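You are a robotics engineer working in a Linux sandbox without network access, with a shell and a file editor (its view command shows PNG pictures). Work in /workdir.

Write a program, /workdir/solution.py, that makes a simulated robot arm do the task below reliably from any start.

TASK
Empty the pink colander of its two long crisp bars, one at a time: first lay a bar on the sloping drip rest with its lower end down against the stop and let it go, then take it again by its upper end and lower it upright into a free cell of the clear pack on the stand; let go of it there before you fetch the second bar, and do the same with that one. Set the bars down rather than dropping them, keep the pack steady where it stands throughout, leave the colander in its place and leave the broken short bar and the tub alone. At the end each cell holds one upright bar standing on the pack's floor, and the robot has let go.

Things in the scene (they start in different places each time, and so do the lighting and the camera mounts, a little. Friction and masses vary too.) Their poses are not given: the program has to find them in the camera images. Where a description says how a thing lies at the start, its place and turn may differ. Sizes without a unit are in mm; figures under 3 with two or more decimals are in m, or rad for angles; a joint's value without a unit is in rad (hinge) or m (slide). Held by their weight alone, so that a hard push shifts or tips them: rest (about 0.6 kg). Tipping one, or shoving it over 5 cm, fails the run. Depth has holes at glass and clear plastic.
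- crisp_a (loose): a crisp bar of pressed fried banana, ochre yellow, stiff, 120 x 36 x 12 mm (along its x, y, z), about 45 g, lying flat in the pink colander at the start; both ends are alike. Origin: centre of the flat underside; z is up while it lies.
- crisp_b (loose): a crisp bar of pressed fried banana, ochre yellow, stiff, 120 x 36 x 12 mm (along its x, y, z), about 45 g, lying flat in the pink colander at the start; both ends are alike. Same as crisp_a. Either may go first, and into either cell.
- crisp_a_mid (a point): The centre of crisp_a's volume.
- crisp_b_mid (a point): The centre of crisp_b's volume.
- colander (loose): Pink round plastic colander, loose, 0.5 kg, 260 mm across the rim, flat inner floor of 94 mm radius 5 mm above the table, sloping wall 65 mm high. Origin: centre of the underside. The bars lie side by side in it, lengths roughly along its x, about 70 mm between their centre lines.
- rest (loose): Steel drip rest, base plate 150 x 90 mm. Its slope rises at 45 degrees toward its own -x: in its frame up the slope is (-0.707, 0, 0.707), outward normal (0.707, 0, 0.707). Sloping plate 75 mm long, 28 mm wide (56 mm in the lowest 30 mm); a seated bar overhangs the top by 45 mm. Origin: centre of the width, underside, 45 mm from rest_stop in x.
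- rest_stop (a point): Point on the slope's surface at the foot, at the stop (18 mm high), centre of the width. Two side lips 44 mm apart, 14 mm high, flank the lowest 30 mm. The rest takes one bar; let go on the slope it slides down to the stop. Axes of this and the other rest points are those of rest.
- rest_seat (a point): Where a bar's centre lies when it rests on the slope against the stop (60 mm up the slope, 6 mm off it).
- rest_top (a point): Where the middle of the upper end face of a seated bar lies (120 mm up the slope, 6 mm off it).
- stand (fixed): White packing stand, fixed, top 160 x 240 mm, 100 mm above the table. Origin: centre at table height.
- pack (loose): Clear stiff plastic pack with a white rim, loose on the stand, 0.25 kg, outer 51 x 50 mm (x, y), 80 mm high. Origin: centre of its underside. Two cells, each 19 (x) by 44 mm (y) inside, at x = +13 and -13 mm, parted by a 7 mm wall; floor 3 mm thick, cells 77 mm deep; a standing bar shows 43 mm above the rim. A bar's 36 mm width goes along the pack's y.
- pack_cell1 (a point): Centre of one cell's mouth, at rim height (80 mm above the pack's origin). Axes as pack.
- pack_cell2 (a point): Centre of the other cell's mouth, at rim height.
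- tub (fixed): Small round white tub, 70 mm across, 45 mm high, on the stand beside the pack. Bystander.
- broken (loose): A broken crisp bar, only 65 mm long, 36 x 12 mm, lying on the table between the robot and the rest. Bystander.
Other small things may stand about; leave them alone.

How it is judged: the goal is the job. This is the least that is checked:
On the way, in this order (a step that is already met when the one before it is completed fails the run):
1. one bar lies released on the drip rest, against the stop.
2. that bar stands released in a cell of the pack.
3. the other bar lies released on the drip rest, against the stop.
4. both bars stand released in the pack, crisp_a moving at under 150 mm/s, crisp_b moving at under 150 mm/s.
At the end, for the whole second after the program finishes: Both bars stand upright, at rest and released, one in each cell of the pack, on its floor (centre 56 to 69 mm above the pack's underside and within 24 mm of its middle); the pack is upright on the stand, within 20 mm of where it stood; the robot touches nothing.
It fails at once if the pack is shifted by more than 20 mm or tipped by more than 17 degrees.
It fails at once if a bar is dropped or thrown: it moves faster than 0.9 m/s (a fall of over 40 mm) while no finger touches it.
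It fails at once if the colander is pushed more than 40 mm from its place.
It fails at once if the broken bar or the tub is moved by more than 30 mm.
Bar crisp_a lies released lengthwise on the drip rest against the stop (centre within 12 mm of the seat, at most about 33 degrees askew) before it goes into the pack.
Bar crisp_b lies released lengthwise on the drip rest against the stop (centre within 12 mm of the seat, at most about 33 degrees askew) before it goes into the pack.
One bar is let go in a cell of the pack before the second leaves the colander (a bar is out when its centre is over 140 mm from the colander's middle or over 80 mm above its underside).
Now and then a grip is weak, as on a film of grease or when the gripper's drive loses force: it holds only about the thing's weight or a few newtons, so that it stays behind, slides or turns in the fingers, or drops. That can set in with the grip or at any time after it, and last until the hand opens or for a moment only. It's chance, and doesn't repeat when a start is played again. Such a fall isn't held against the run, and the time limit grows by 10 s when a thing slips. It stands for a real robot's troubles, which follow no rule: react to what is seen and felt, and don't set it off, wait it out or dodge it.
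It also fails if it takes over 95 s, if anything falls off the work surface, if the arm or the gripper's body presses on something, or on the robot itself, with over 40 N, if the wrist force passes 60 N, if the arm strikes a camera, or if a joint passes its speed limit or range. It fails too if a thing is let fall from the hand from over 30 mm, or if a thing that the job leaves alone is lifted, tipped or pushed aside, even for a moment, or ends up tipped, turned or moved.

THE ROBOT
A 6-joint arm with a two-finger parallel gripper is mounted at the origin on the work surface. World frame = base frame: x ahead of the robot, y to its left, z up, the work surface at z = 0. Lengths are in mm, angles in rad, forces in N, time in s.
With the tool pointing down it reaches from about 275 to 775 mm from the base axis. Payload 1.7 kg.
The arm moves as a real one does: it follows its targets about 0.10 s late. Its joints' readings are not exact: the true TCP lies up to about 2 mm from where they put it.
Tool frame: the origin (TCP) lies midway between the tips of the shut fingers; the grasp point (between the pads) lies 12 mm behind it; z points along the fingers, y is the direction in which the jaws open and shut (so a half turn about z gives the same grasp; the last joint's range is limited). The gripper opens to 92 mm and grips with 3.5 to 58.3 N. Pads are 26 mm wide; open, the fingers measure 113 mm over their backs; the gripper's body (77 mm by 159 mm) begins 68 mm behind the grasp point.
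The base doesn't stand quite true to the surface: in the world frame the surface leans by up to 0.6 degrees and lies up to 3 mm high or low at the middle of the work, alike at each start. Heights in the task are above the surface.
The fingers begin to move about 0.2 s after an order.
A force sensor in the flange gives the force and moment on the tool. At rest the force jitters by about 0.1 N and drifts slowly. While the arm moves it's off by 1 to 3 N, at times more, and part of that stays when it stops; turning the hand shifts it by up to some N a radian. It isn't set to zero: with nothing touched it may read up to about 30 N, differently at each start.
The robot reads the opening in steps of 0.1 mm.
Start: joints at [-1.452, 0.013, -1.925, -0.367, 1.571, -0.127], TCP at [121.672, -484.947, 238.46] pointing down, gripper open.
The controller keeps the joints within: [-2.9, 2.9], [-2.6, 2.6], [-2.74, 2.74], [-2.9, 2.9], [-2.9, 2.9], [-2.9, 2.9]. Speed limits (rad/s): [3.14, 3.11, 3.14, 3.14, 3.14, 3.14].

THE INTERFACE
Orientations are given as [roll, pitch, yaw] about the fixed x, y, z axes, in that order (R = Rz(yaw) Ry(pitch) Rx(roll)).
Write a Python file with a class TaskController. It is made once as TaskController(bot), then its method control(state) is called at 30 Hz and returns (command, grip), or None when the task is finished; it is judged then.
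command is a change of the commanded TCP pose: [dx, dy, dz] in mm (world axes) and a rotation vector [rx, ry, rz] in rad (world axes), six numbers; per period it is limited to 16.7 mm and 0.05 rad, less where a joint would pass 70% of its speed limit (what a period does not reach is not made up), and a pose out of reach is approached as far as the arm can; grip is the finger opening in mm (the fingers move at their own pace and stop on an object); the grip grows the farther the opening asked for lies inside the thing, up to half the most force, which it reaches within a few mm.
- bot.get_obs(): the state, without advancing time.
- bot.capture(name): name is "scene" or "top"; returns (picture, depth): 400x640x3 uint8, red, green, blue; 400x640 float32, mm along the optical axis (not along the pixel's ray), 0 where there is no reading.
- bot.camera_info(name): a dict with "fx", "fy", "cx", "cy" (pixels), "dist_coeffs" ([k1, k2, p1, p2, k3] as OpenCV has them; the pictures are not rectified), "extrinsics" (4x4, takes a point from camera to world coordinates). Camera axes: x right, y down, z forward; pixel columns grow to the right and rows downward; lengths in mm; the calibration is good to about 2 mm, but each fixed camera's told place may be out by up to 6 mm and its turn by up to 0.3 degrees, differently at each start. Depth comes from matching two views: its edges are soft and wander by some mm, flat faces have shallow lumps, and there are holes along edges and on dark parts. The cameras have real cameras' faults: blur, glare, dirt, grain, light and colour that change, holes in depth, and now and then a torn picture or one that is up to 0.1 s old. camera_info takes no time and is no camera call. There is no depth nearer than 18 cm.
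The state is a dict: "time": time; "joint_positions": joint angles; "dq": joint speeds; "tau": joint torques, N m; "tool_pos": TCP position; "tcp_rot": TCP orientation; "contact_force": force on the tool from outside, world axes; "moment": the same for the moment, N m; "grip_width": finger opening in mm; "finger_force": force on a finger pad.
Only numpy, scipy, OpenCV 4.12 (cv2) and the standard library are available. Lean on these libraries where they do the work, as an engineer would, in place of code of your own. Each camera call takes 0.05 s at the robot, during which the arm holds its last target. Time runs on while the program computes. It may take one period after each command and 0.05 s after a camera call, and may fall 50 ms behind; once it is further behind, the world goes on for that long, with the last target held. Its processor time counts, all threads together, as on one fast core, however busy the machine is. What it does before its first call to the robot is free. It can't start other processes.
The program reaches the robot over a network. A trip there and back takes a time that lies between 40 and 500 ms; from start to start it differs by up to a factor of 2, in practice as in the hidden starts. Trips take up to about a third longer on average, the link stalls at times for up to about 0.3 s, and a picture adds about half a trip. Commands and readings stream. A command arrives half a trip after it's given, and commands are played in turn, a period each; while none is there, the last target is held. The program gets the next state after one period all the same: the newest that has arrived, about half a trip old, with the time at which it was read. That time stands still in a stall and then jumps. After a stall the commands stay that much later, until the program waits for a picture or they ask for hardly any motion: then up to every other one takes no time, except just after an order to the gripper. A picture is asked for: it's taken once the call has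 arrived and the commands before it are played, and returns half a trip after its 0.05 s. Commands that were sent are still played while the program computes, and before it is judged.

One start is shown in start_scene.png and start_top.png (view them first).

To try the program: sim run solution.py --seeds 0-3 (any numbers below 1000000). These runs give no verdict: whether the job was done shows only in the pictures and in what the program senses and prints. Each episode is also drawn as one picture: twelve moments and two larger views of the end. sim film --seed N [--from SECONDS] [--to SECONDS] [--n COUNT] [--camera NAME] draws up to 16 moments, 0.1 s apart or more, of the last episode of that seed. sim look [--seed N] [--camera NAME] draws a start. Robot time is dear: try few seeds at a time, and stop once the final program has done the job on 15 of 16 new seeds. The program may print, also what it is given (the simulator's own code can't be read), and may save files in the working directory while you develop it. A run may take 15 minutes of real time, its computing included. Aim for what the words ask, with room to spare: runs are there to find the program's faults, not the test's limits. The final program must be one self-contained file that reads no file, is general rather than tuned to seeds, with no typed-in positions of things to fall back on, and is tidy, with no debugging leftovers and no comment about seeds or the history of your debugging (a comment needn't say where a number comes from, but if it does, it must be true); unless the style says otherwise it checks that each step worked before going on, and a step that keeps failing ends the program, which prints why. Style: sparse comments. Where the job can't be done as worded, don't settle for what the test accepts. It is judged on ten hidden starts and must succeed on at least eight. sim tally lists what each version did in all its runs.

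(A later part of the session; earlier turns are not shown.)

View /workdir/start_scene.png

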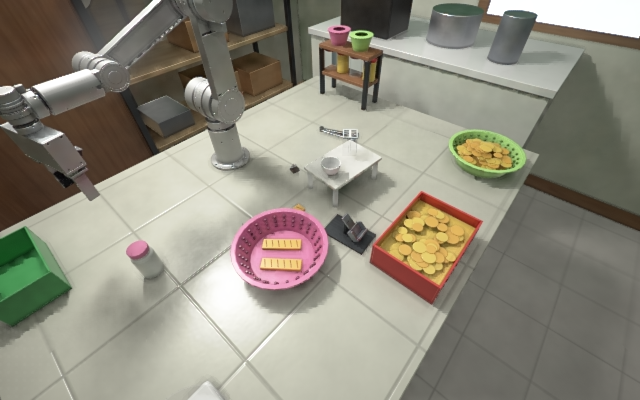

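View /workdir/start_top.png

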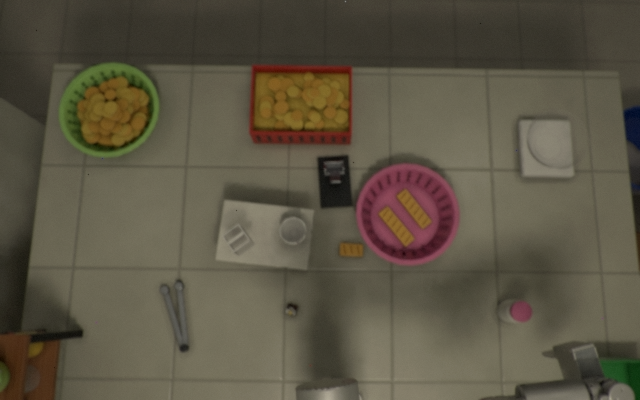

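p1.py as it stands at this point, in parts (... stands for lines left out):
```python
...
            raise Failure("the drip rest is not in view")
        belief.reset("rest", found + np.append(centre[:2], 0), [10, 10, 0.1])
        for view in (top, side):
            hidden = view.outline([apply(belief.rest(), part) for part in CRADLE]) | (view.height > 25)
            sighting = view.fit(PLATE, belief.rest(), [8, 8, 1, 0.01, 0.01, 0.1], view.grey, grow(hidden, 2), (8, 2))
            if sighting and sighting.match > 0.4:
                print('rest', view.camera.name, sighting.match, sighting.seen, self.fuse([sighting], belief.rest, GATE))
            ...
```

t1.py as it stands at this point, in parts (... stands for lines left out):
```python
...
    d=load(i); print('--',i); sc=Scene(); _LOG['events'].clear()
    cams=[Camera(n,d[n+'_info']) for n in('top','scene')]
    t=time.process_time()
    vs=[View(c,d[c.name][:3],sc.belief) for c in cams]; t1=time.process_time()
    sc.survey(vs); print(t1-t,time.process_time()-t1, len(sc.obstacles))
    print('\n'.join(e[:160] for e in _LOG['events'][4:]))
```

```bash
cd /workdir; cat > kin.py <<'E'
import pickle,numpy as np,itertools
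import solution as S
from scipy.spatial.transform import Rotation as Ro
from scipy.optimize import least_squares
np.set_printoptions(precision=3,suppress=True,linewidth=170)
L=pickle.load(open('data/r0.pkl','rb')); st=[s[0] for s in L['states']][::6]
Q=np.array([s['joint_positions'] for s in st]); P=np.array([s['tool_pos'] for s in st]); R=Ro.from_euler('xyz',[s['tcp_rot'] for s in st])
rz=lambda a:Ro.from_rotvec(np.outer(a,[0,0,1])); ry=lambda a:Ro.from_rotvec(np.outer(a,[0,1,0]))
best=[]
for s5,o5,s6 in itertools.product((1,-1),(0,np.pi/2,-np.pi/2,np.pi),(1,-1)):
  for s in (1,-1):
    phi=s*(Q[:,2]-Q[:,1]-Q[:,3]+np.pi/2)
    rx=lambda a:Ro.from_rotvec(np.outer(a,[1,0,0]))
    M=rz(Q[:,0])*ry(phi)*rx(s5*Q[:,4]+o5)*rz(s6*Q[:,5])
    D=M.inv()*R; best.append(((D*D[0].inv()).magnitude().max(),s,s5,o5,s6,D[0].as_rotvec()))
best.sort(key=lambda b:b[0]); print(best[:3])
_,s,s5,o5,s6,_=best[0]
loc=rz(-Q[:,0]).apply(P); z=rz(-Q[:,0]).apply(R.as_matrix()[:,:,2])
a1=Q[:,1]; a2=Q[:,1]-Q[:,2]; a3=a2+Q[:,3]
A=[];b=[]
for i in range(len(Q)):
    cs=[];sn=[]
    for a in(a1[i],a2[i],a3[i]): cs+=[np.sin(a),np.cos(a)]; sn+=[np.cos(a),-np.sin(a)]
    A+=[cs+[1,0,0,z[i,0]],[0]*6+[0,1,0,z[i,1]],sn+[0,0,1,z[i,2]]]; b+=list(loc[i])
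x=np.linalg.lstsq(np.array(A),np.array(b),rcond=None)[0]; print(x,np.abs(np.array(A)@x-b).max())
cams={n:S.Camera(n,L[n]) for n in('top','scene')}
B=S.Belief()
for k,cn,n,T,hid,sc,ok in L['fits']:
    if n!='bar' or not ok: continue
    B.mean=L['looks'][k]['mean']; v=S.View(cams[cn],[f for c,f in L['looks'][k]['frames'] if c==cn],B)
    m=v.outline([S.apply(B.camera(cams[cn])@T,S.BAR_BOX)]); h=np.unpackbits(hid).reshape(400,640)>0
    i=S.shrink(m,1)&~h; o=S.grow(m,5)&~S.grow(m,2)&~h
    print(k,cn,np.median(v.colour[i],0),np.median(v.ochre[i]).round(2),np.median(v.ochre[o]).round(2),v.yellow[i].mean().round(2))
E
python3 kin.py; python3 show.py 0 s 20 24 | awk 'NR%3==0'
```

```text
[(np.float64(1.0340888953834335e-15), -1, 1, 1.5707963267948966, 1, array([-0., -0., -0.])), (np.float64(1.1075592614906591e-15), -1, 1, -1.5707963267948966, -1, array([ 3.142,  0.   , -0.   ])), (np.float64(0.7284272193703456), -1, -1, -1.5707963267948966, 1, array([ 0.,  0., -0.]))]
[315.61   0.   313.52  -0.   199.34  -0.     0.    63.24 259.58 224.01] 1.2505552149377763e-12
0 top [1.237 0.959 0.697] 0.39 -0.01 0.94
0 scene [1.583 1.339 1.07 ] 0.36 -0.03 0.77
0 top [1.192 0.914 0.717] 0.31 -0.01 0.84
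0 scene [1.61  1.361 1.146] 0.32 -0.02 0.73
1 scene [1.258 1.039 0.847] 0.31 0.0 0.75
2 top [0.829 0.709 0.416] 0.26 -0.03 0.65
2 scene [1.258 1.045 0.75 ] 0.38 -0.05 0.8
3 top [0.958 0.771 0.376] 0.5 -0.02 1.0
3 scene [1.362 1.126 0.759] 0.45 -0.04 0.88
4 top [0.958 0.778 0.37 ] 0.5 -0.02 1.0
4 scene [1.268 1.049 0.714] 0.41 -0.03 0.87
5 top [0.94  0.741 0.35 ] 0.5 -0.02 1.0
5 scene [1.148 0.938 0.598] 0.42 -0.03 0.91
6 scene [0.893 0.75  0.62 ] 0.18 -0.01 0.61
7 top [0.94 0.75 0.35] 0.49 -0.01 1.0
7 scene [1.102 0.898 0.578] 0.4 -0.04 0.94
8 top [0.975 0.78  0.376] 0.5 -0.02 1.0
8 scene [1.36  1.12  0.763] 0.45 -0.04 0.9
9 top [0.957 0.759 0.35 ] 0.5 -0.01 1.0
9 scene [1.321 1.079 0.681] 0.49 -0.03 0.94
10 scene [0.878 0.748 0.63 ] 0.17 -0.02 0.51
11 scene [0.926 0.815 0.707] 0.14 -0.01 0.4
12 scene [0.9   0.808 0.714] 0.15 -0.01 0.4
20.08 [546.35 -62.15  76.42] [ 0.86 -0.57  0.88] [-0.    0.    0.22] w 57.7 g 58 ff 0.0 dq 0.001
20.18 [546.35 -62.15  76.42] [ 3.6  -0.31  3.55] [0.3  0.01 0.14] w 57.9 g 58 ff 0.0 dq 0.001
20.28 [546.88 -62.23  76.93] [7.98 0.25 7.85] [-0.72 -1.15 -0.47] w 58.0 g 58 ff 0.0 dq 0.074
20.36 [548.45 -62.48  79.85] [12.52  1.08 10.94] [-1.6  -1.54 -1.52] w 58.0 g 58 ff 0.0 dq 0.260
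20.48 [553.89 -63.33  85.89] [11.88  2.39 11.11] [-0.63 -1.07 -0.99] w 58.0 g 58 ff 0.0 dq 0.531
20.58 [559.75 -63.92  91.46] [ 7.05  3.06 12.03] [-0.35 -0.25 -0.66] w 58.0 g 58 ff 0.0 dq 0.640
20.68 [566.42 -64.33  96.62] [-2.74  3.14 13.69] [-0.24 -1.32 -0.48] w 58.0 g 58 ff 0.0 dq 0.089
20.77 [569.34 -63.62  98.03] [-11.09   1.87  19.27] [-0.95 -0.69 -1.91] w 58.0 g 58 ff 0.0 dq 1.082
20.88 [567.45 -60.86 103.13] [-14.85  -1.47  21.16] [-0.44 -1.02 -2.26] w 58.0 g 58 ff 0.0 dq 2.197
20.99 [560.77 -60.25 112.61] [-13.8   -2.66  18.68] [-0.77 -2.06 -1.45] w 58.0 g 58 ff 0.0 dq 2.203
21.09 [554.79 -60.79 121.53] [-13.46  -2.69  16.56] [-0.07 -1.19 -2.61] w 58.0 g 58 ff 0.0 dq 1.973
21.18 [550.12 -61.33 127.99] [-14.43  -2.74  15.  ] [-1.52 -1.3  -2.44] w 58.0 g 58 ff 0.0 dq 1.932
21.27 [544.7  -61.97 135.1 ] [-14.65  -2.68   9.59] [-1.43  0.27 -3.06] w 58.0 g 58 ff 0.0 dq 1.923
21.38 [539.05 -62.69 141.9 ] [-14.64  -2.53   1.67] [-1.78 -0.83 -3.58] w 58.0 g 58 ff 0.0 dq 2.020
21.46 [535.19 -63.21 145.01] [-16.42  -2.59  -3.51] [-1.78 -0.75 -4.16] w 58.0 g 58 ff 0.0 dq 2.134
21.57 [529.13 -63.87 145.81] [-15.99  -2.51  -6.4 ] [-1.29 -0.24 -4.79] w 58.0 g 58 ff 0.0 dq 2.194
21.68 [523.44 -64.62 145.87] [-15.94  -2.34  -8.53] [-1.02 -0.55 -4.57] w 58.0 g 58 ff 0.0 dq 2.203
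21.78 [519.29 -65.32 145.04] [-17.    -2.17  -9.63] [-0.42  0.19 -5.22] w 58.0 g 58 ff 0.0 dq 2.196
21.89 [514.71 -65.96 142.83] [-16.01  -1.9   -8.75] [-0.21 -1.82 -6.35] w 58.0 g 58 ff 0.0 dq 2.199
21.98 [511.01 -66.48 141.07] [-13.88  -1.55  -7.57] [-0.77 -1.04 -5.57] w 58.0 g 58 ff 0.0 dq 2.199
22.07 [506.9  -66.99 137.88] [-9.98 -1.06 -4.46] [-0.63 -1.   -5.8 ] w 58.0 g 58 ff 0.0 dq 1.695
22.15 [503.77 -67.2  133.12] [-6.86 -0.84  0.3 ] [-0.67 -0.5  -7.14] w 58.0 g 58 ff 0.0 dq 0.938
22.15 [503.77 -67.2  133.12] [-6.86 -0.84  0.3 ] [-0.67 -0.5  -7.14] w 58.0 g 58 ff 0.0 dq 0.938
22.38 [502.85 -67.11 133.03] [-5.93 -0.94  0.39] [ 0.03 -0.12 -6.71] w 58.0 g 58 ff 0.0 dq 0.017
22.48 [503.1  -67.1  134.09] [-6.18 -0.94 -0.67] [-0.37 -0.91 -6.61] w 58.0 g 58 ff 0.0 dq 0.009
22.58 [502.97 -67.01 134.21] [-6.05 -1.04 -0.79] [-0.11 -0.79 -6.93] w 58.0 g 58 ff 0.0 dq 0.008
22.68 [502.77 -67.09 134.13] [-5.85 -0.96 -0.72] [-0.04 -1.01 -7.29] w 58.0 g 58 ff 0.0 dq 0.005
22.78 [502.69 -67.24 134.14] [-5.77 -0.8  -0.72] [ 0.25 -0.93 -7.46] w 58.0 g 58 ff 0.0 dq 0.003
22.87 [502.66 -67.29 134.15] [-5.74 -0.75 -0.73] [ 0.49 -0.3  -7.08] w 58.0 g 58 ff 0.0 dq 0.002
22.98 [502.62 -67.3  134.15] [-5.71 -0.74 -0.73] [ 0.12 -0.67 -7.09] w 58.0 g 58 ff 0.0 dq 0.002
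23.07 [502.61 -67.29 134.15] [-5.7  -0.75 -0.73] [-0.19 -0.88 -7.05] w 58.0 g 58 ff 0.0 dq 0.001
23.17 [502.6  -67.29 134.15] [-0.22 -0.03 -0.03] [ 0.16 -0.77 -7.13] w 58.0 g 58 ff 0.0 dq 0.001
23.27 [502.6  -67.28 134.15] [-2.33 -0.32 -0.3 ] [ 0.14 -0.74 -7.25] w 58.0 g 58 ff 0.0 dq 0.001
23.38 [502.77 -67.25 135.19] [-5.19 -0.7  -1.69] [-0.13 -0.55 -7.13] w 58.0 g 58 ff 0.0 dq 0.189
23.48 [502.57 -67.45 140.09] [-5.65 -0.6  -6.67] [ 0.63 -0.26 -6.16] w 58.0 g 58 ff 0.0 dq 1.005
23.58 [498.54 -67.64 137.24] [-1.63 -0.41 -3.82] [ 0.83 -1.07 -6.46] w 58.0 g 58 ff 0.0 dq 0.863
23.68 [495.18 -67.72 130.08] [ 1.74 -0.33  3.34] [-1.91 -0.4  -6.76] w 58.0 g 58 ff 0.0 dq 0.186
23.79 [495.6  -67.75 130.87] [ 1.32 -0.29  2.55] [ 0.27 -0.39 -6.83] w 58.0 g 58 ff 0.0 dq 0.022
23.88 [496.23 -67.98 132.27] [ 0.69 -0.07  1.15] [ 0.03 -0.74 -7.48] w 58.0 g 58 ff 0.0 dq 0.018
```

```bash
cd /workdir; python3 - <<'E'
import pickle,numpy as np,cv2
L=pickle.load(open('data/r0.pkl','rb'))
R=[]
for k in(2,3):
    f=dict(L['looks'][k]['frames']); a=np.clip(f['top'][0][130:400,150:500]*1.5,0,255); b=f['scene'][0][0:270,130:480]
    R.append(cv2.resize(np.uint8(np.hstack([a,b])),None,fx=2.4,fy=2.4,interpolation=cv2.INTER_CUBIC))
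cv2.imwrite('pics/a.png',np.vstack(R)[...,::-1])
E
```

View /workdir/pics/a.png

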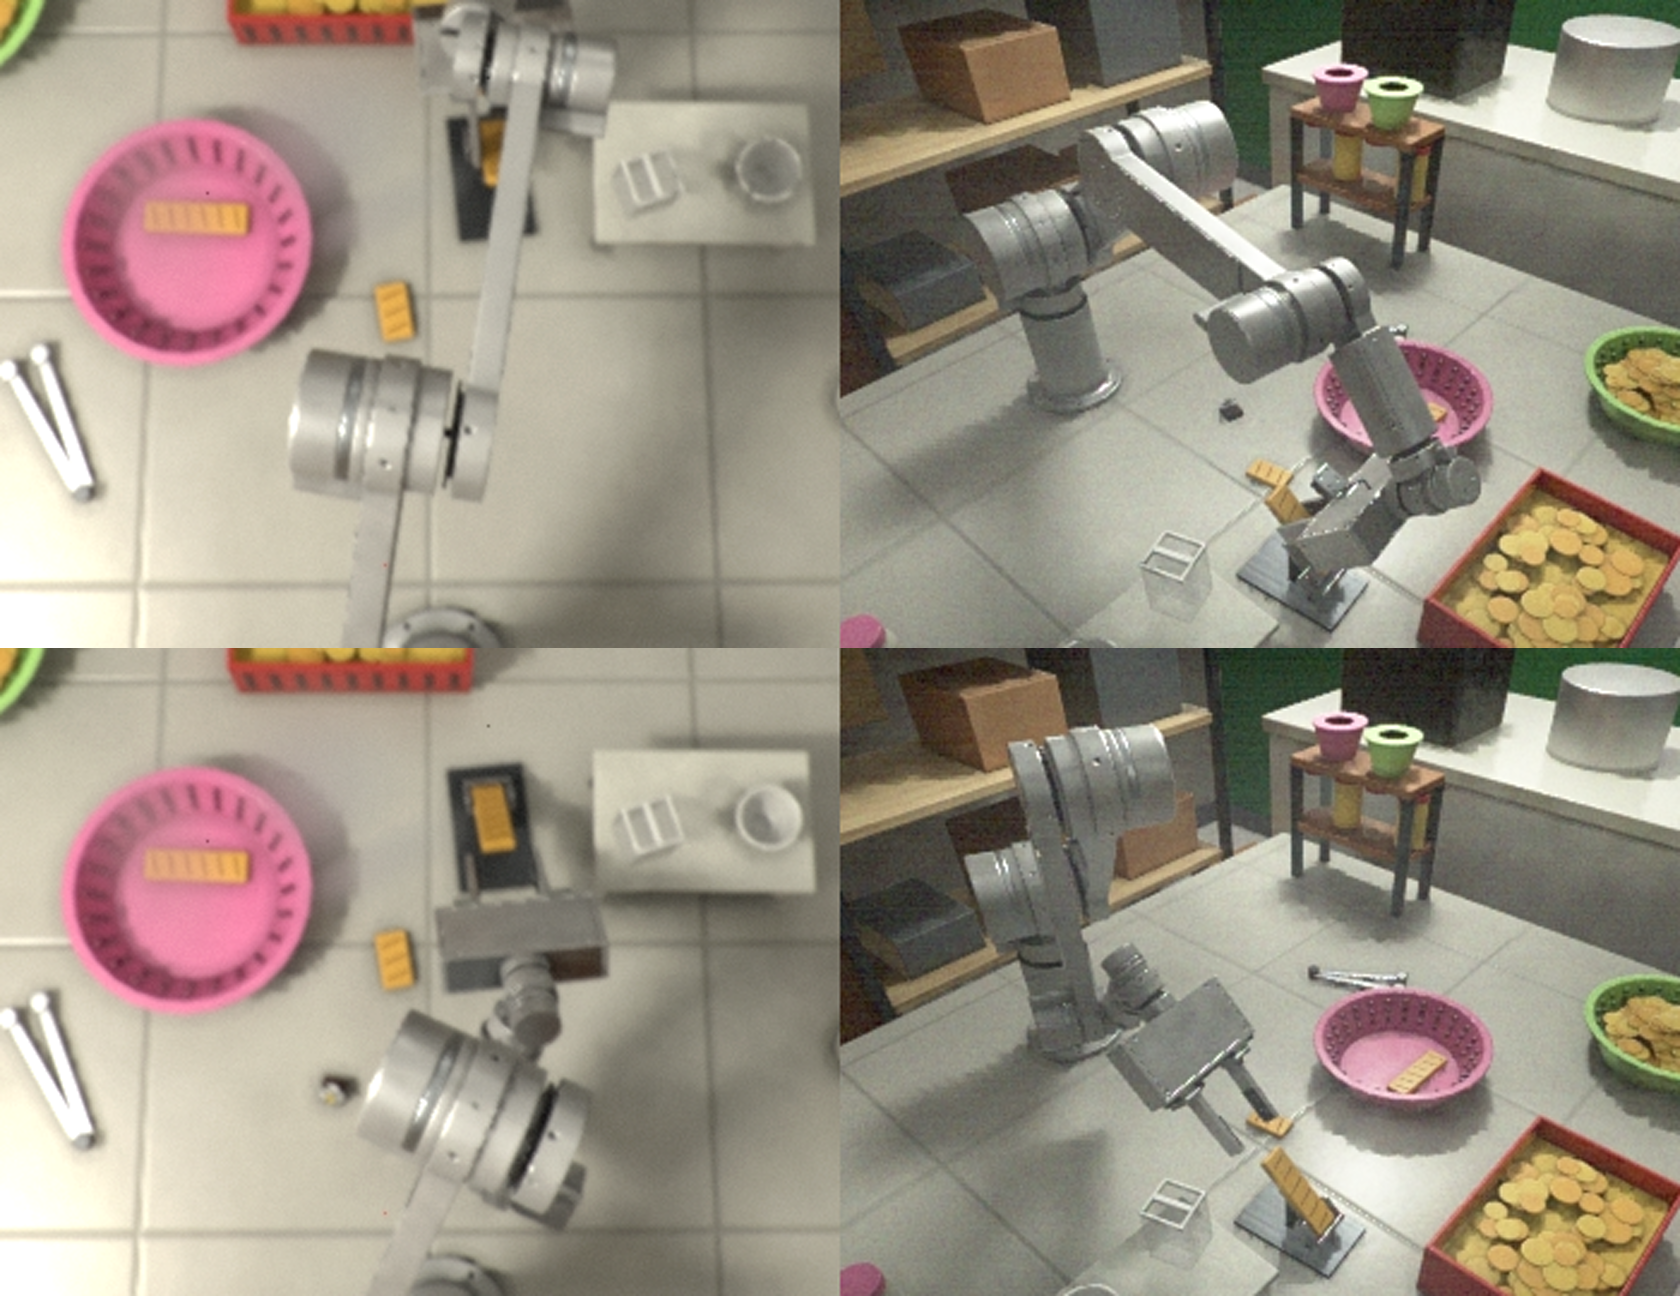

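```bash
cd /workdir; python3 - <<'E'
s=open('solution.py').read()
head=s[:s.index('# ---------------------------------------------------------------- motion')]
def rep(a,b):
    global head
    assert head.count(a)==1,(a,head.count(a)); head=head.replace(a,b)
rep("from scipy.optimize import","from scipy.ndimage import median_filter\nfrom scipy.optimize import")
rep("(35, 0, 24.5)","(31.5, 0, 24)")
rep("corners((-12, -14, 8), (40, 14, 30))","corners((-15, -14, 8), (36, 14, 30))")
rep("""    def __init__(self, camera, frames, belief):
        self.camera, self.belief = camera, belief
""","""    def __init__(self, camera, frames, belief, tool, opening):
        self.camera, self.belief, self.tool, self.opening = camera, belief, tool, opening
""")
rep("""        self.yellow = (amount > 0.06 + 0.12 * np.minimum(red, 1.2)) & (red > green) & (red - green < 1.2 * amount)
""","""        tint = cv2.resize(np.clip(median_filter(amount[4::8, 4::8], 11), 0, 0.15), (640, 400))
        self.yellow = (amount > 0.1 + tint) & (red > green) & (red - green < 1.5 * amount)
""")
rep("""    def __init__(self, camera, T, cov, match, seen):
        self.camera, self.T, self.match, self.seen = camera, T, match, seen
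""","""    def __init__(self, view, T, cov, match, seen):
        self.camera, self.tool, self.T, self.match, self.seen = view.camera, view.tool, T, match, seen
""")
rep("return Sighting(self.camera, placed","return Sighting(self, placed")
rep("""    def sample(self, image, points):""","""    def hand_outline(self, near):
        \"\"\"Where the fingers show, and the hand's body if it is in front of a point.\"\"\"
        tool = self.belief.arm() @ self.tool
        parts = [apply(tool, corners(*box)) for box in finger_boxes(self.opening)]
        body = apply(tool, corners(*HAND_BODY))
        eye = self.belief.camera(self.camera)[:3, 3]
        if np.linalg.norm(body.mean(axis=0) - eye) < np.linalg.norm(near - eye):
            parts.append(body)
        return grow(self.outline(parts), 1)

    def sample(self, image, points):""")
rep("(-38.5, -79.5, -190)","(-38.5, -79.5, -175)")
a=head.index("    def hand_outline(self, view, tool"); b=head.index("    def not_the_bar")
head=head[:a]+head[b:]
a=head.index("    def fuse("); b=head.index("    def survey(")
head=head[:a]+'''    def fuse(self, sightings, world):
        """Fuse sightings of a thing whose pose is world(x, tool)."""
        return bool(sightings) and self.belief.update(
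            lambda x: np.concatenate([s.residual(self.belief, x, world(x, s.tool)) for s in sightings]), GATE)

'''+head[b:]
rep("self.fuse([sighting], belief.rest)","self.fuse([sighting], lambda x, _: belief.rest(x))")
rep("self.fuse([sighting], self.belief.pack)","self.fuse([sighting], lambda x, _: self.belief.pack(x))")
rep("""    def lying(self, x=None):
""","""    def lying(self, x=None, tool=None):
""")
rep("def held(self, tool, x=None):","def held(self, x, tool):")
rep("self.track_bar(views, self.lying, self.FLAT, [])","self.track_bar(views, self.lying, self.FLAT)")
rep("self.track_rest(views, [], (8, 2))","self.track_rest(views)")
rep("def track_rest(self, views, solids, scales=(3, 2)):","def track_rest(self, views):")
rep("view.outline(solids + [apply(belief.rest(), part) for part in CRADLE])","view.outline([apply(belief.rest(), part) for part in CRADLE])")
rep("grow(hidden, 2), scales)","grow(hidden, 2), (8, 2))")
rep("if not self.track_pack(views, []):","if not self.track_pack(views):")
rep("def track_pack(self, views, solids):","def track_pack(self, views):")
rep("view.outline(solids + self.other_bars())","view.outline(self.other_bars())")
a=head.index("    def track_bar(")
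head=head[:a]+'''    def track_bar(self, views, world, sigma, solids=(), least_seen=0.2):
        """Fit the bar near where it is believed to be; True if the pictures bear that out."""
        sightings = []
        for view in views:
            guess = world(None, view.tool)
            hidden = self.not_the_bar(view, solids) | view.hand_outline(guess[:3, 3])
            search = np.maximum(sigma, [6, 6, 6, 0.02, 0.02, 0.02])
            sighting = view.fit(BAR, guess, search, view.ochre, hidden, (10, 3), use_depth=True)
            if sighting and sighting.match > 0.5:
                drawn = view.outline([apply(self.belief.camera(view.camera) @ sighting.T, BAR_BOX)]) & ~hidden
                if np.count_nonzero(drawn & view.yellow) > 0.5 * sighting.seen * np.count_nonzero(drawn):
                    sightings.append(sighting)
        return sum(s.seen for s in sightings) > least_seen and self.fuse(sightings, world)

    def track_held(self, views):
        """Measure the bar's pose in the hand, searching for it if it has slid or turned."""
        self.belief.loosen("arm", [0.4] * 3)
        self.belief.loosen("bar", [0.3, 0, 0.3, 0, 0.005, 0])
        if self.track_bar(views, self.held, self.GRIPPED):
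            return True
        last = self.in_hand()
        grid = np.array(list(itertools.product(np.linspace(-64, 64, 17), (-12, 0, 12), (-4, 4))))
        votes = np.where(np.abs(grid[:, 0]) < BAR_HALF[0], 1, -1) / len(grid)
        pitch = np.arctan2(-last[2, 0], last[0, 0])
        options = np.array([pose(PAD_CENTRE, (0, pitch + turn, 0)) @ pose((along, 0, across))
                            for turn in np.arange(-1.5, 1.6, 0.1)
                            for along in np.arange(-64, 65, 8) for across in (-8, 0, 8)])
        points = grid @ options[:, :3, :3].transpose(0, 2, 1) + options[:, None, :3, 3]
        score = 0
        for view in views:
            tool = self.belief.arm() @ view.tool
            hidden = self.not_the_bar(view) | view.hand_outline(tool[:3, 3])
            hidden |= view.valid & ~view.yellow & (view.height > tool[2, 3] + 70)
            score += view.sample(~hidden * (2.0 * view.yellow - 1), apply(tool, points)) @ votes
        self.expect(options[np.argmax(score)], self.GRIPPED)
        if score.max() > 0.1 and self.track_bar(views, self.held, self.GRIPPED):
            return True
        self.expect(last, self.GRIPPED)
        return False

    def track_seated(self, views):
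        self.expect_lying(self.belief.rest() @ SEAT, self.LOOSE)
        lips = [apply(self.belief.rest(), CRADLE[1])]
        return self.track_bar(views, self.lying, self.LOOSE, lips) and self.is_seated()

    def track_packed(self, views, cell):
        self.expect_lying(self.belief.pack() @ standing(cell), [4, 4, 4, 0.1, 0.06, 0.06])
        return self.track_bar(views, self.lying, self.LOOSE) and self.cell_of_bar() == cell

    def find_stray(self, views):
        """Look for the bar anywhere on the work surface."""
        for view in views:
            pieces = blobs(shrink(view.yellow, 1) & view.workspace & ~self.not_the_bar(view), 25)
            if not pieces:
                continue
            seed = np.median(view.points[pieces[0]], axis=0)
            points = np.concatenate([view.points[piece] for piece in pieces]).astype(float)
            points = points[np.linalg.norm(points - seed, axis=1) < 100]
            if len(points) < 25:
                continue
            along, across, _ = np.linalg.svd(points - points.mean(axis=0), full_matrices=False)[2]
            level = np.cross((0, 0, 1), along)
            spread = (points - points.mean(axis=0)) @ along
            centre = points.mean(axis=0) + along * np.percentile(spread, (2, 98)).mean()
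            for width in (level / np.linalg.norm(level), across, np.cross(along, across)):
                guess = from_axes(along, width, centre)
                guess = guess if guess[2, 2] < 0 else guess @ OTHER_FACE
                self.expect(guess @ pose((0, 0, BAR_HALF[2])), [20, 20, 20, 0.3, 0.3, 0.3])
                if self.track_bar(views, self.lying, [15, 8, 8, 0.3, 0.2, 0.2], least_seen=0.9):
                    return True
        return False

    def is_seated(self):
        bar = inv(self.belief.rest() @ SEAT) @ self.lying()
        return bool(np.all(np.abs(bar[:3, 3]) < (7, 7, 5)) and np.abs(np.diag(bar)).min() > np.cos(0.2))

    def cell_of_bar(self):
        """The free cell on whose floor the bar stands, or None."""
        bar = inv(self.belief.pack()) @ self.lying()
        for cell in (1, -1):
            off = np.abs(bar[:3, 3] - standing(cell)[:3, 3])
            if cell not in self.filled and np.all(off < (9, 9, 7)) and abs(bar[2, 0]) > np.cos(0.25):
                return cell
        return None

    def crowding(self, tool, opening=None):
        """How many obstacle points lie in the hand's body or, given their opening, in the fingers."""
        surface = np.array(list(itertools.product(np.arange(-60, 61, 3), (-18, -9, 0, 9, 18), (-6, 0))))
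        points = np.concatenate([self.obstacles] + [apply(T, surface) for T in self.waiting])
        tool = inv(self.belief.table()) @ tool
        points = apply(inv(tool), points[np.abs(points - tool[:3, 3]).max(axis=1) < 200])
        boxes = [(HAND_BODY, 5)] + [(box, 2) for box in (finger_boxes(opening) if opening else ())]
        return sum(np.count_nonzero(np.all((points > np.subtract(lo, margin)) & (points < np.add(hi, margin)), axis=1))
                   for (lo, hi), margin in boxes)


'''
tail='''# ---------------------------------------------------------------- motion

PERIOD = 1 / 30
SPEED, TURN_RATE, JOINT_RATE, ACCELERATION = 450.0, 1.3, 2.05, 1400.0
# Link lengths, fitted to the arm's own joint and TCP readings.
SHOULDER_HEIGHT, UPPER_ARM, FOREARM, WRIST, SIDEWAYS, TOOL = 259.58, 315.61, 313.52, 199.34, 63.24, 224.01


def solve_arm(poses):
    """Joint angles for tool poses, and how far out from the base's column the first wrist joint lies."""
    poses = np.asarray(poses)
    x, y, z = (poses[:, :3, 3] - TOOL * poses[:, :3, 2]).T
    radius = np.sqrt(np.maximum(x * x + y * y - SIDEWAYS ** 2, 1))
    base = np.arctan2(y, x) - np.arctan2(SIDEWAYS, radius)
    local = Rotation.from_rotvec(np.outer(-base, (0, 0, 1))) * Rotation.from_matrix((poses @ OTHER_FACE)[:, :3, :3])
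    tilt, side, spin = local.as_euler("YXZ").T
    out, up = radius - WRIST * np.cos(tilt), z + WRIST * np.sin(tilt) - SHOULDER_HEIGHT
    bend = np.arccos(np.clip((out ** 2 + up ** 2 - UPPER_ARM ** 2 - FOREARM ** 2) / (2 * UPPER_ARM * FOREARM), -1, 1))
    shoulder = np.arctan2(out, up) - np.arctan2(FOREARM * np.sin(bend), UPPER_ARM + FOREARM * np.cos(bend))
    joints = [base, shoulder, -bend, tilt + np.pi / 2 - shoulder - bend, side + np.pi / 2, -spin]
    return np.column_stack(joints), out


def reachable(*poses):
    joints, out = solve_arm(poses)
    return bool(np.all(np.abs(joints) < (2.7, 2.4, 2.69, 2.8, 2.7, 2.75)) and np.all(joints[:, 2] < -0.35)
                and np.all(out > 125))


def to_track(T):
    """Position, yaw, roll and pitch, with the yaw on the side that the last joint can reach."""
    yaw, roll, pitch = Rotation.from_matrix((T @ OTHER_FACE)[:3, :3]).as_euler("ZXY")
    bearing = np.arctan2(T[1, 3], T[0, 3])
    return np.array([*T[:3, 3], bearing + wrap(yaw - bearing), roll, pitch])


def from_track(track):
    T = np.zeros(np.shape(track)[:-1] + (4, 4))
    T[..., :3, :3] = Rotation.from_euler("ZXY", track[..., 3:]).as_matrix()
    T[..., :3, 3], T[..., 3, 3] = track[..., :3], 1
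    return T @ OTHER_FACE


def joint_steps(tracks):
    return np.abs(np.diff(solve_arm(from_track(tracks))[0], axis=0)).max(axis=1)


class Arm:
    """Motions, as generators that give one command a period."""

    def __init__(self, state):
        self.sense(state)
        self.target = self.tool
        self.grip = state["grip_width"]
        self.holding = False

    def sense(self, state):
        self.time, self.width = state["time"], state["grip_width"]
        self.joint_speed = np.abs(state["dq"]).max()
        self.tool = pose(state["tool_pos"], Rotation.from_euler("xyz", state["tcp_rot"]).as_rotvec())
        self.force = np.array(state["contact_force"])

    def step(self, goal):
        turn = Rotation.from_matrix(goal[:3, :3] @ self.target[:3, :3].T).as_rotvec()
        command = np.concatenate([goal[:3, 3] - self.target[:3, 3], turn])
        self.target = goal
        yield command, self.grip

    def check_grip(self):
        if self.holding and self.width < BAR_WIDTH - 4:
            self.holding = False
            raise Setback("the bar is gone from the fingers")

    def wait(self, seconds, until=lambda: False):
        deadline = self.time + seconds
        while not until():
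            if self.time > deadline:
                return False
            yield from self.step(self.target)
        return True

    def has_arrived(self):
        error = twist(inv(self.target) @ self.tool)
        return np.linalg.norm(error[:3]) < 3 and np.linalg.norm(error[3:]) < 0.02 and self.joint_speed < 0.04

    def glide(self, *goals, speed=SPEED):
        """Run through the goals; each leg speeds up while the one before it slows down."""
        tracks = np.array([to_track(T) for T in (self.target, *goals)])
        legs = np.diff(tracks, axis=0)
        lengths, turns = np.linalg.norm(legs[:, :3], axis=1), np.linalg.norm(legs[:, 3:], axis=1)
        sweeps = np.array([joint_steps(np.linspace(a, b, 8)).sum() for a, b in zip(tracks, tracks[1:])])
        ramp = min(0.4, np.sqrt(max(lengths.max(), 250 * turns.max()) / ACCELERATION) + 0.1)
        spans = np.maximum(np.max([lengths / speed, turns / TURN_RATE, sweeps / JOINT_RATE], axis=0), ramp)
        starts = np.cumsum(spans) - spans

        def travelled(t):
            u = np.clip(t / ramp, 0, 1)
            return ramp * (u ** 3 - u ** 4 / 2) + np.maximum(t - ramp, 0)

        def path(times):
            since = times[:, None] - starts
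            return tracks[0] + (travelled(since) - travelled(since - spans)) / spans @ legs

        times = np.arange(0, spans.sum() + ramp + PERIOD, PERIOD / 2)
        clock = np.append(0, np.cumsum(np.maximum(joint_steps(path(times)) / JOINT_RATE, PERIOD / 2)))
        for goal in from_track(path(np.interp(np.arange(PERIOD, clock[-1] + PERIOD / 2, PERIOD), clock, times))):
            yield from self.step(goal)

    def move(self, *goals, speed=SPEED):
        for _ in range(3):
            yield from self.glide(*goals, speed=speed)
            if (yield from self.wait(1.5, self.has_arrived)):
                return self.check_grip()
            yield from self.wait(1.0, lambda: self.joint_speed < 0.01)
            self.target, goals = self.tool, goals[-1:]
        raise Failure("the arm can't reach its goal")

    def feel(self, goal, speed):
        """Creep toward a goal's position; on contact ease off and return the tool's pose, else None.

        The target never leads the arm by much, which bounds the force however late the readings are.
        """
        start = self.target
        distance = np.linalg.norm(goal[:3, 3] - start[:3, 3])
        direction = (goal[:3, 3] - start[:3, 3]) / distance
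        base, sent, deadline = self.force, 0.0, self.time + 3 + 2 * distance / speed
        while True:
            self.check_grip()
            reached = (self.tool[:3, 3] - start[:3, 3]) @ direction
            push = (base - self.force) @ direction
            if reached > -3 and push > 2.5 or self.time > deadline:
                contact = self.tool
                yield from self.step(pose(direction * (reached - 0.3)) @ start)
                return contact
            if reached > distance - 2:
                return None
            if push < 1 or reached <= -3:
                base = base + 0.2 * (self.force - base)
            sent = max(sent, min(sent + speed * PERIOD, reached + 1.5 + 0.25 * speed, distance))
            yield from self.step(pose(direction * sent) @ start)

    def close(self):
        self.grip = BAR_WIDTH - 10
        yield from self.wait(1.5, lambda: self.width < BAR_WIDTH + 1)
        yield from self.wait(0.1)
        if abs(self.width - BAR_WIDTH) > 2.5:
            raise Setback("the fingers didn't close on the bar's width")
        self.holding = True

    def open(self, width):
        self.holding, self.grip = False, width
        if not (yield from self.wait(2.0, lambda: self.width > width - 6)):
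            raise Failure("the fingers don't open")


# ---------------------------------------------------------------- the job

OPENING = 58.0
CRUISE = 265.0  # TCP height of the empty hand, clear of a bar that stands in the pack
HOVER = 52.0  # height over the rim of a held bar's lower end, clear of the other bar
MAX_SETBACKS = 5


def side_grasp(along, lean):
    """The tool in the bar's frame: from above, leaning toward the upper end, tips 2 mm over the support."""
    return pose((along, 0, BAR_HALF[2] - 2 - PAD_HALF_WIDTH * abs(np.sin(lean))), (0, lean, 0))


def end_grasp(lean):
    """The tool in the bar's frame: over the upper end, leaning off the bar's line."""
    return pose((-42, 0, 0), (0, np.pi / 2 - lean, 0)) @ pose(-PAD_CENTRE)


def on_slope(up, off, steeper=0.0):
    """A bar in the rest's frame, its lowest edge up the slope and off it, tilted about that edge."""
    up = up + 2 * BAR_HALF[2] * np.sin(steeper)
    return SLOPE @ pose((-up, 0, -off), (0, -steeper, 0)) @ pose(-BAR_HALF * (1, 0, 1))


class TaskController:
    """Each step of the job is a generator that returns the next step."""

    def __init__(self, bot):
        self.bot = bot
        self.cameras = [Camera(name, bot.camera_info(name)) for name in ("top", "scene")]
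        self.scene = Scene()
        self.arm = None
        self.views = None
        self.height_felt = False
        self.job = self.run()

    def control(self, state):
        if self.arm is None:
            self.arm = Arm(state)
        self.arm.sense(state)
        try:
            return next(self.job, None)
        except Failure as why:
            print(f"Stopped at {state['time']:.1f} s: {why}")
            return None

    def look(self, count=1):
        self.views = []
        for camera in self.cameras:
            frames = [self.bot.capture(camera.name) for _ in range(count)]
            self.arm.sense(self.bot.get_obs())
            self.views.append(View(camera, frames, self.scene.belief, self.arm.tool, self.arm.width))
        return self.views

    def confirm(self, check):
        """Look, and look once more if the check fails: a picture may be torn or stale."""
        return check(self.look()) or check(self.look(2))

    def run(self):
        self.survey()
        for _ in range(2):
            yield from self.pack_one_bar()
        print(f"Both bars stand in the pack at {self.arm.time:.1f} s.")

    def survey(self):
        for _ in range(3):
            self.scene = Scene()
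            try:
                return self.scene.survey(self.look(3))
            except Setback as why:
                reason = why
        raise Failure(reason)

    def pack_one_bar(self):
        scene = self.scene
        scene.expect(scene.waiting.pop(0), Scene.FLAT)
        step, setbacks = self.pick, 0
        if not scene.track_bar(self.views, scene.lying, Scene.FLAT):
            step = self.search
        while step:
            try:
                step = yield from step()
            except Setback as why:
                setbacks += 1
                print(f"Setback at {self.arm.time:.1f} s: {why}")
                if setbacks > MAX_SETBACKS:
                    raise Failure(f"too many setbacks, the last being that {why}")
                step = self.lay if self.arm.holding else self.search
        scene.filled.append(scene.cell_of_bar())

    def route(self, goal, height):
        """Waypoints over to a goal at a safe height, keeping clear of the arm's base."""
        here = self.arm.target
        if np.linalg.norm(goal[:2, 3] - here[:2, 3]) < 40:
            height = max(here[2, 3], goal[2, 3])
        start, end = (to_track(at_height(T, max(T[2, 3], height))) for T in (here, goal))
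        tracks = [start] if here[2, 3] < height - 30 else []
        middle = (start + end) / 2
        if np.linalg.norm(middle[:2]) < 380 and np.linalg.norm(end[:2] - start[:2]) > 200:
            middle[:2] *= 380 / np.linalg.norm(middle[:2])
            tracks.append(middle)
        if goal[2, 3] < height - 5:
            tracks.append(end)
        return [from_track(track) for track in tracks] + [goal]

    def clear_height(self, goal, below):
        """The TCP height at which the hand, and what hangs below it, clears all on the way to a goal."""
        start, end = self.arm.target[:2, 3], goal[:2, 3]
        points = self.scene.obstacles
        share = np.clip((points[:, :2] - start) @ (end - start) / max((end - start) @ (end - start), 1), 0, 1)
        distance = np.linalg.norm(points[:, :2] - start - share[:, None] * (end - start), axis=1)
        tops = np.where(points[:, 2] > RIM_HEIGHT - 20, RIM_HEIGHT + 45, points[:, 2])
        needed = np.concatenate([tops[distance < 85] + below, tops[distance < 150] - 40, np.zeros(10)])
        return np.sort(needed)[-10] + 15

    def measure_held(self):
        """Measure the bar in the hand; return by how much its lower end has moved there."""
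        scene, tip = self.scene, BAR_HALF * (1, 0, 0)
        before = apply(scene.in_hand(), tip)
        found = self.confirm(scene.track_held)
        self.arm.check_grip()
        if not found:
            raise Setback("the bar can't be made out in the hand")
        return np.linalg.norm(apply(scene.in_hand(), tip) - before)

    def choose_grasp(self):
        """The best grasp across the bar's width that leaves room for the hand, here and at the rest."""
        scene, rest = self.scene, self.scene.belief.rest()
        bar = scene.lying()
        bar = bar if bar[2, 2] < 0 else bar @ OTHER_FACE
        if abs(bar[2, 1]) > 0.7:
            raise Failure("the bar lies on its edge, where it can't be taken across its width")
        options = []
        for end, along, lean, opening in itertools.product(
                (bar, bar @ OTHER_END), (-10, -25, -40, 10), (0.2, 0, 0.4, 0.7, 1.1), (OPENING, 47.0)):
            grasp = side_grasp(along, lean)
            tool = end @ grasp
            cost = (abs(wrap(to_track(tool)[3] - to_track(rest @ SEAT)[3])) + 0.2 * abs(along + 10)
                    + 12 * abs(lean - 0.2) + 0.3 * (OPENING - opening) + 10 * (1 + tool[2, 2]))
            if tool[2, 2] < -0.6:
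                options.append((cost, end, grasp, opening))
        best = (np.inf, None)
        for cost, end, grasp, opening in sorted(options, key=lambda option: option[0]):
            laid, hover = rest @ SEAT @ grasp, rest @ on_slope(22, 32) @ grasp
            if cost < best[0] and reachable(end @ grasp, laid, hover):
                crowding = scene.crowding(end @ grasp, opening) + scene.crowding(laid)
                if crowding < 30 and cost + crowding < best[0]:
                    best = (cost + crowding, (end, grasp, opening))
        if best[1] is None:
            raise Failure("there is no room for the hand around the bar")
        return best[1]

    def pick(self):
        arm, scene, belief = self.arm, self.scene, self.scene.belief
        bar, grasp, arm.grip = self.choose_grasp()

        def lifted(height):
            return inv(belief.arm()) @ bar @ pose((0, 0, -height)) @ grasp

        above = lifted(85)
        yield from arm.glide(*self.route(above, self.clear_height(above, 20)), lifted(19))
        yield from arm.wait(1.5, lambda: np.linalg.norm(arm.tool[:3, 3] - arm.target[:3, 3]) < 8)
        if (yield from arm.feel(lifted(4), 24)) is not None:
            raise Setback("the fingers met something above the bar")
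        contact = yield from arm.feel(lifted(-1 if self.height_felt else -10), 13)
        if contact is not None and not self.height_felt:
            tip = apply(contact, (PAD_HALF_WIDTH * np.sign(contact[2, 0]) * -1, 0, 0))
            self.height_felt = belief.update(
                lambda x: (apply(inv(belief.table(x)) @ belief.arm(x), tip)[2:] - COLANDER_FLOOR) / 0.6, GATE)
        if contact is not None:
            yield from arm.glide(pose((0, 0, 1.5)) @ arm.target)
        yield from arm.close()
        scene.expect(inv(grasp), [1.5 if scene.filled else 5, 0.3, 1.5, 0.01, 0.02, 0.008])
        raised = pose(-30 * bar[:3, 2]) @ arm.target
        yield from arm.move(raised, at_height(raised, max(raised[2, 3], 135)), speed=300)
        self.measure_held()
        return self.lay

    def lay(self):
        arm, scene, belief = self.arm, self.scene, self.scene.belief

        def tool_at(up, off, steeper):
            return scene.tool_for(belief.rest() @ on_slope(up, off, steeper))

        def least_steep():
            for steeper in np.arange(0, 0.65, 0.1):
                laid = tool_at(3, 0, steeper)
                if reachable(laid, tool_at(22, 32, steeper)) and -laid[2, 2] > 0.55:
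                    return steeper
            raise Failure("the bar has turned too far in the hand to be laid on the rest")

        hover = tool_at(22, 32, least_steep())
        yield from arm.move(*self.route(hover, self.clear_height(hover, 90)))
        self.measure_held()
        # A bar that has sagged in the fingers goes in foot first and is then leant back.
        sag = np.arcsin(-scene.held(None, arm.target)[2, 0]) - np.pi / 4
        steeper = least_steep()
        first = max(sag, steeper) if sag > 0.08 else steeper
        pivot = [tool_at(7, 5, angle) for angle in np.linspace(first, steeper, 1 + int(round((first - steeper) / 0.2)) + (first > steeper))]
        yield from arm.glide(tool_at(9, 20, first), *pivot, speed=90)
        yield from arm.feel(tool_at(1, -3.5, steeper), 9)
        yield from arm.open(OPENING)
        yield from arm.glide(pose(-18 * (belief.rest() @ SEAT)[:3, 2]) @ arm.target)
        return self.take

    def take(self):
        arm, scene, belief = self.arm, self.scene, self.scene.belief
        seat = belief.rest() @ SEAT
        grasps = [end_grasp(lean) for lean in (0, 0.15, 0.3, 0.45, 0.6)]
        grasp = next((grasp for grasp in grasps if scene.crowding(seat @ grasp) < 10
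                      and reachable(seat @ grasp, belief.rest() @ on_slope(30, 45) @ grasp)), None)
        if grasp is None:
            raise Failure("the bar's upper end can't be reached")
        ready = inv(belief.arm()) @ belief.rest() @ on_slope(22, 30) @ grasp
        between = (to_track(arm.target) + to_track(ready)) / 2 + (0, 0, 15, 0, 0, 0)
        yield from arm.move(from_track(between), ready)
        if not self.confirm(scene.track_seated):
            raise Setback("the bar doesn't lie against the stop")
        if scene.filled:
            belief.loosen("pack", [1, 1, 0.02])
            scene.track_pack(self.views)
        bar = scene.lying()
        yield from arm.move(inv(belief.arm()) @ bar @ grasp, speed=120)
        yield from arm.close()
        scene.expect(inv(grasp), [1.5, 0.3, 1.5, 0.01, 0.025, 0.008])
        yield from arm.move(*[pose(bar[:3, :3] @ shift) @ arm.target for shift in ((-8, 0, -8), (-30, 0, -45))], speed=200)
        if self.measure_held() > 14:
            raise Setback("the bar has slipped in the fingers")
        return self.insert

    def plan_insertion(self):
        """The cell, and the held bar's pose on its floor in the pack's frame."""
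        scene, pack = self.scene, self.scene.belief.pack()
        eye = apply(inv(pack), scene.belief.camera(self.cameras[1])[:3, 3])
        options = []
        for cell, face in itertools.product({1, -1} - set(scene.filled), (np.eye(4), OTHER_FACE)):
            tool = scene.tool_for(pack @ standing(cell) @ face)
            local = inv(pack) @ tool
            lean_to_other = cell * local[0, 2]
            tips = local[2, 3] - PAD_HALF_WIDTH * abs(local[2, 0])
            if (tips > 2 and lean_to_other > -0.72 and lean_to_other < (0.17 if scene.filled else 0.72)
                    and reachable(tool, pose((0, 0, CELL_DEPTH + HOVER)) @ tool) and scene.crowding(tool) < 10):
                # The first bar goes where the same grasp will suit the second, else nearer the scene camera.
                cost = abs(to_track(tool)[3] - to_track(self.arm.target)[3])
                cost += 0.1 * (cell * eye[0] < 0) + 0.2 * (lean_to_other < -0.1)
                options.append((cost, cell, standing(cell) @ face))
        if not options:
            raise Setback("the bar sits too askew in the fingers to go into the pack")
        return min(options, key=lambda option: option[0])[1:]

    def insert(self):
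        arm, scene, belief = self.arm, self.scene, self.scene.belief
        cell, goal = self.plan_insertion()

        def over_rim(height):
            return scene.tool_for(belief.pack() @ pose((0, 0, CELL_DEPTH + height)) @ goal)

        upright = to_track(at_height(arm.target, over_rim(HOVER)[2, 3]))
        upright[:2] *= max(1, 510 / np.linalg.norm(upright[:2]))
        upright[4:] = 0
        yield from arm.move(from_track(upright), over_rim(HOVER))
        for _ in range(4):
            if self.measure_held() > 5:
                cell, goal = self.plan_insertion()
            else:
                yield from arm.glide(over_rim(HOVER - 15), over_rim(5), speed=130)
                if (yield from arm.feel(over_rim(-7), 18)) is None:
                    break
                print(f"The bar met the rim at {arm.time:.1f} s.")
                belief.loosen("pack", [1.5, 1.5, 0.03])
            yield from arm.move(over_rim(HOVER), speed=150)
            scene.track_pack(self.look())
        else:
            raise Setback("the bar won't line up with the cell")
        yield from arm.glide(over_rim(4.5 - CELL_DEPTH), speed=100)
        yield from arm.feel(over_rim(-6 - CELL_DEPTH), 11)
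        yield from arm.open(OPENING - 4)
        yield from arm.move(at_height(arm.target, CRUISE), speed=250)
        if not self.confirm(lambda views: scene.track_packed(views, cell)):
            raise Setback("the bar doesn't stand in its cell")
        return None

    def search(self):
        """Get the hand out of the cameras' way, find the bar and tell which step comes next."""
        arm, scene, belief = self.arm, self.scene, self.scene.belief
        yield from arm.open(OPENING)
        yield from arm.glide(at_height(arm.target, max(arm.target[2, 3], CRUISE)))
        bearing = np.arctan2(arm.target[1, 3], arm.target[0, 3])
        for aside in (0.7, -0.9, 1.3):
            angle = np.clip(bearing + aside, -1.4, 1.4)
            yield from arm.move(*self.route(from_track(np.array(
                [420 * np.cos(angle), 420 * np.sin(angle), CRUISE + 20, angle, 0, 0])), CRUISE))
            views = self.look(2)
            belief.loosen("rest", [3, 3, 0.05])
            belief.loosen("pack", [3, 3, 0.05])
            scene.track_rest(views)
            scene.track_pack(views)
            if any(scene.track_packed(views, cell) for cell in {1, -1} - set(scene.filled)):
                return None
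            if scene.track_seated(views):
                ready = inv(belief.arm()) @ belief.rest() @ on_slope(22, 45) @ side_grasp(-25, np.pi / 4)
                yield from arm.glide(*self.route(ready, CRUISE))
                return self.take
            if scene.find_stray(views):
                return self.pick
        raise Failure("the bar can't be found")
'''
s=head+tail
s=s.replace("BAR_BOX = corners","BAR_WIDTH = 2 * BAR_HALF[1]\nBAR_BOX = corners")
s=s.replace("PAD_CENTRE = np.array([0, 0, -12.0])","PAD_CENTRE, PAD_HALF_WIDTH = np.array([0, 0, -12.0]), 13.0")
open('solution.py','w').write(s)
h=open('hook.py').read()
a=h.index("_feel = Arm.feel"); b=h.index("class _Bot")
h=h[:a]+'''_feel = Arm.feel
def feel(self, goal, speed):
    p = self.target[:3, 3]; t = _now[0]; d = goal[:3, 3] - p
    r = yield from _feel(self, goal, speed)
    _say('feel from t=%.2f' % t, '%.1f' % np.linalg.norm(d), None if r is None else '%.2f %s' % ((r[:3, 3] - p) @ d / np.linalg.norm(d), r[:3, 3]))
    return r
Arm.feel = feel
_glide = Arm.glide
def glide(self, *goals, speed=SPEED):
    _say('glide', [to_track(g).round(2).tolist() for g in goals][-1], len(goals))
    yield from _glide(self, *goals, speed=speed)
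Arm.glide = glide
'''+h[b:]
h=h.replace("tool=s.arm.tool, grip=s.arm.grip","tools=[x.tool for x in v], widths=[x.opening for x in v]")
open('hook.py','w').write(h)
E
sed -i 's/sc.belief) for/sc.belief,from_track(np.array([121,-485,238,-1.32,0,0])),92) for/' t1.py t3.py
OMP_NUM_THREADS=1 python3 t1.py | cut -c1-60 | grep -v '^0.00 '; python3 t3.py >/dev/null
python3 - <<'E'
import pickle,numpy as np,solution as S
from scipy.spatial.transform import Rotation as Ro
L=pickle.load(open('data/r0.pkl','rb')); st=[s[0] for s in L['states']][::6]
T=[S.pose(s['tool_pos'],Ro.from_euler('xyz',s['tcp_rot']).as_rotvec()) for s in st]
print(np.abs(S.solve_arm(T)[0]-[s['joint_positions'] for s in st]).max(0))
print(S.on_slope(0,0)-S.SEAT, S.on_slope(0,0,.3), S.end_grasp(0))
E
```

View /workdir/pics/y.png

```text
-- 0
0.034236255999999965 0.501344355 26636
-- 1
0.046186185000000046 0.523778013 25069
-- 2
0.026933400999999968 0.5155884959999999 25600
-- 3
0.02475074899999985 0.4823558710000002 25107
-- 4
0.027053679999999858 0.4883308359999998 25116
-- 5
0.027526851000000185 0.48513296299999986 25587
-- 6
0.025892419999999916 0.4883516760000002 25433
-- 7
0.0263785099999998 0.5080295210000001 25020
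[6.10622664e-16 1.77635684e-15 3.44169138e-15 2.66453526e-15
 1.33226763e-15 1.11022302e-15]
[[0. 0. 0. 0.]
 [0. 0. 0. 0.]
 [0. 0. 0. 0.]
 [0. 0. 0. 0.]] [[ 0.46656057  0.         -0.88448925  6.30572935]
 [ 0.         -1.          0.          0.        ]
 [-0.88448925  0.         -0.46656057 82.37629062]
 [ 0.          0.          0.          1.        ]] [[ 6.12323400e-17  0.00000000e+00  1.00000000e+00 -3.00000000e+01]
 [ 0.00000000e+00  1.00000000e+00  0.00000000e+00  0.00000000e+00]
 [-1.00000000e+00  0.00000000e+00  6.12323400e-17  7.34788079e-16]
 [ 0.00000000e+00  0.00000000e+00  0.00000000e+00  1.00000000e+00]]
```

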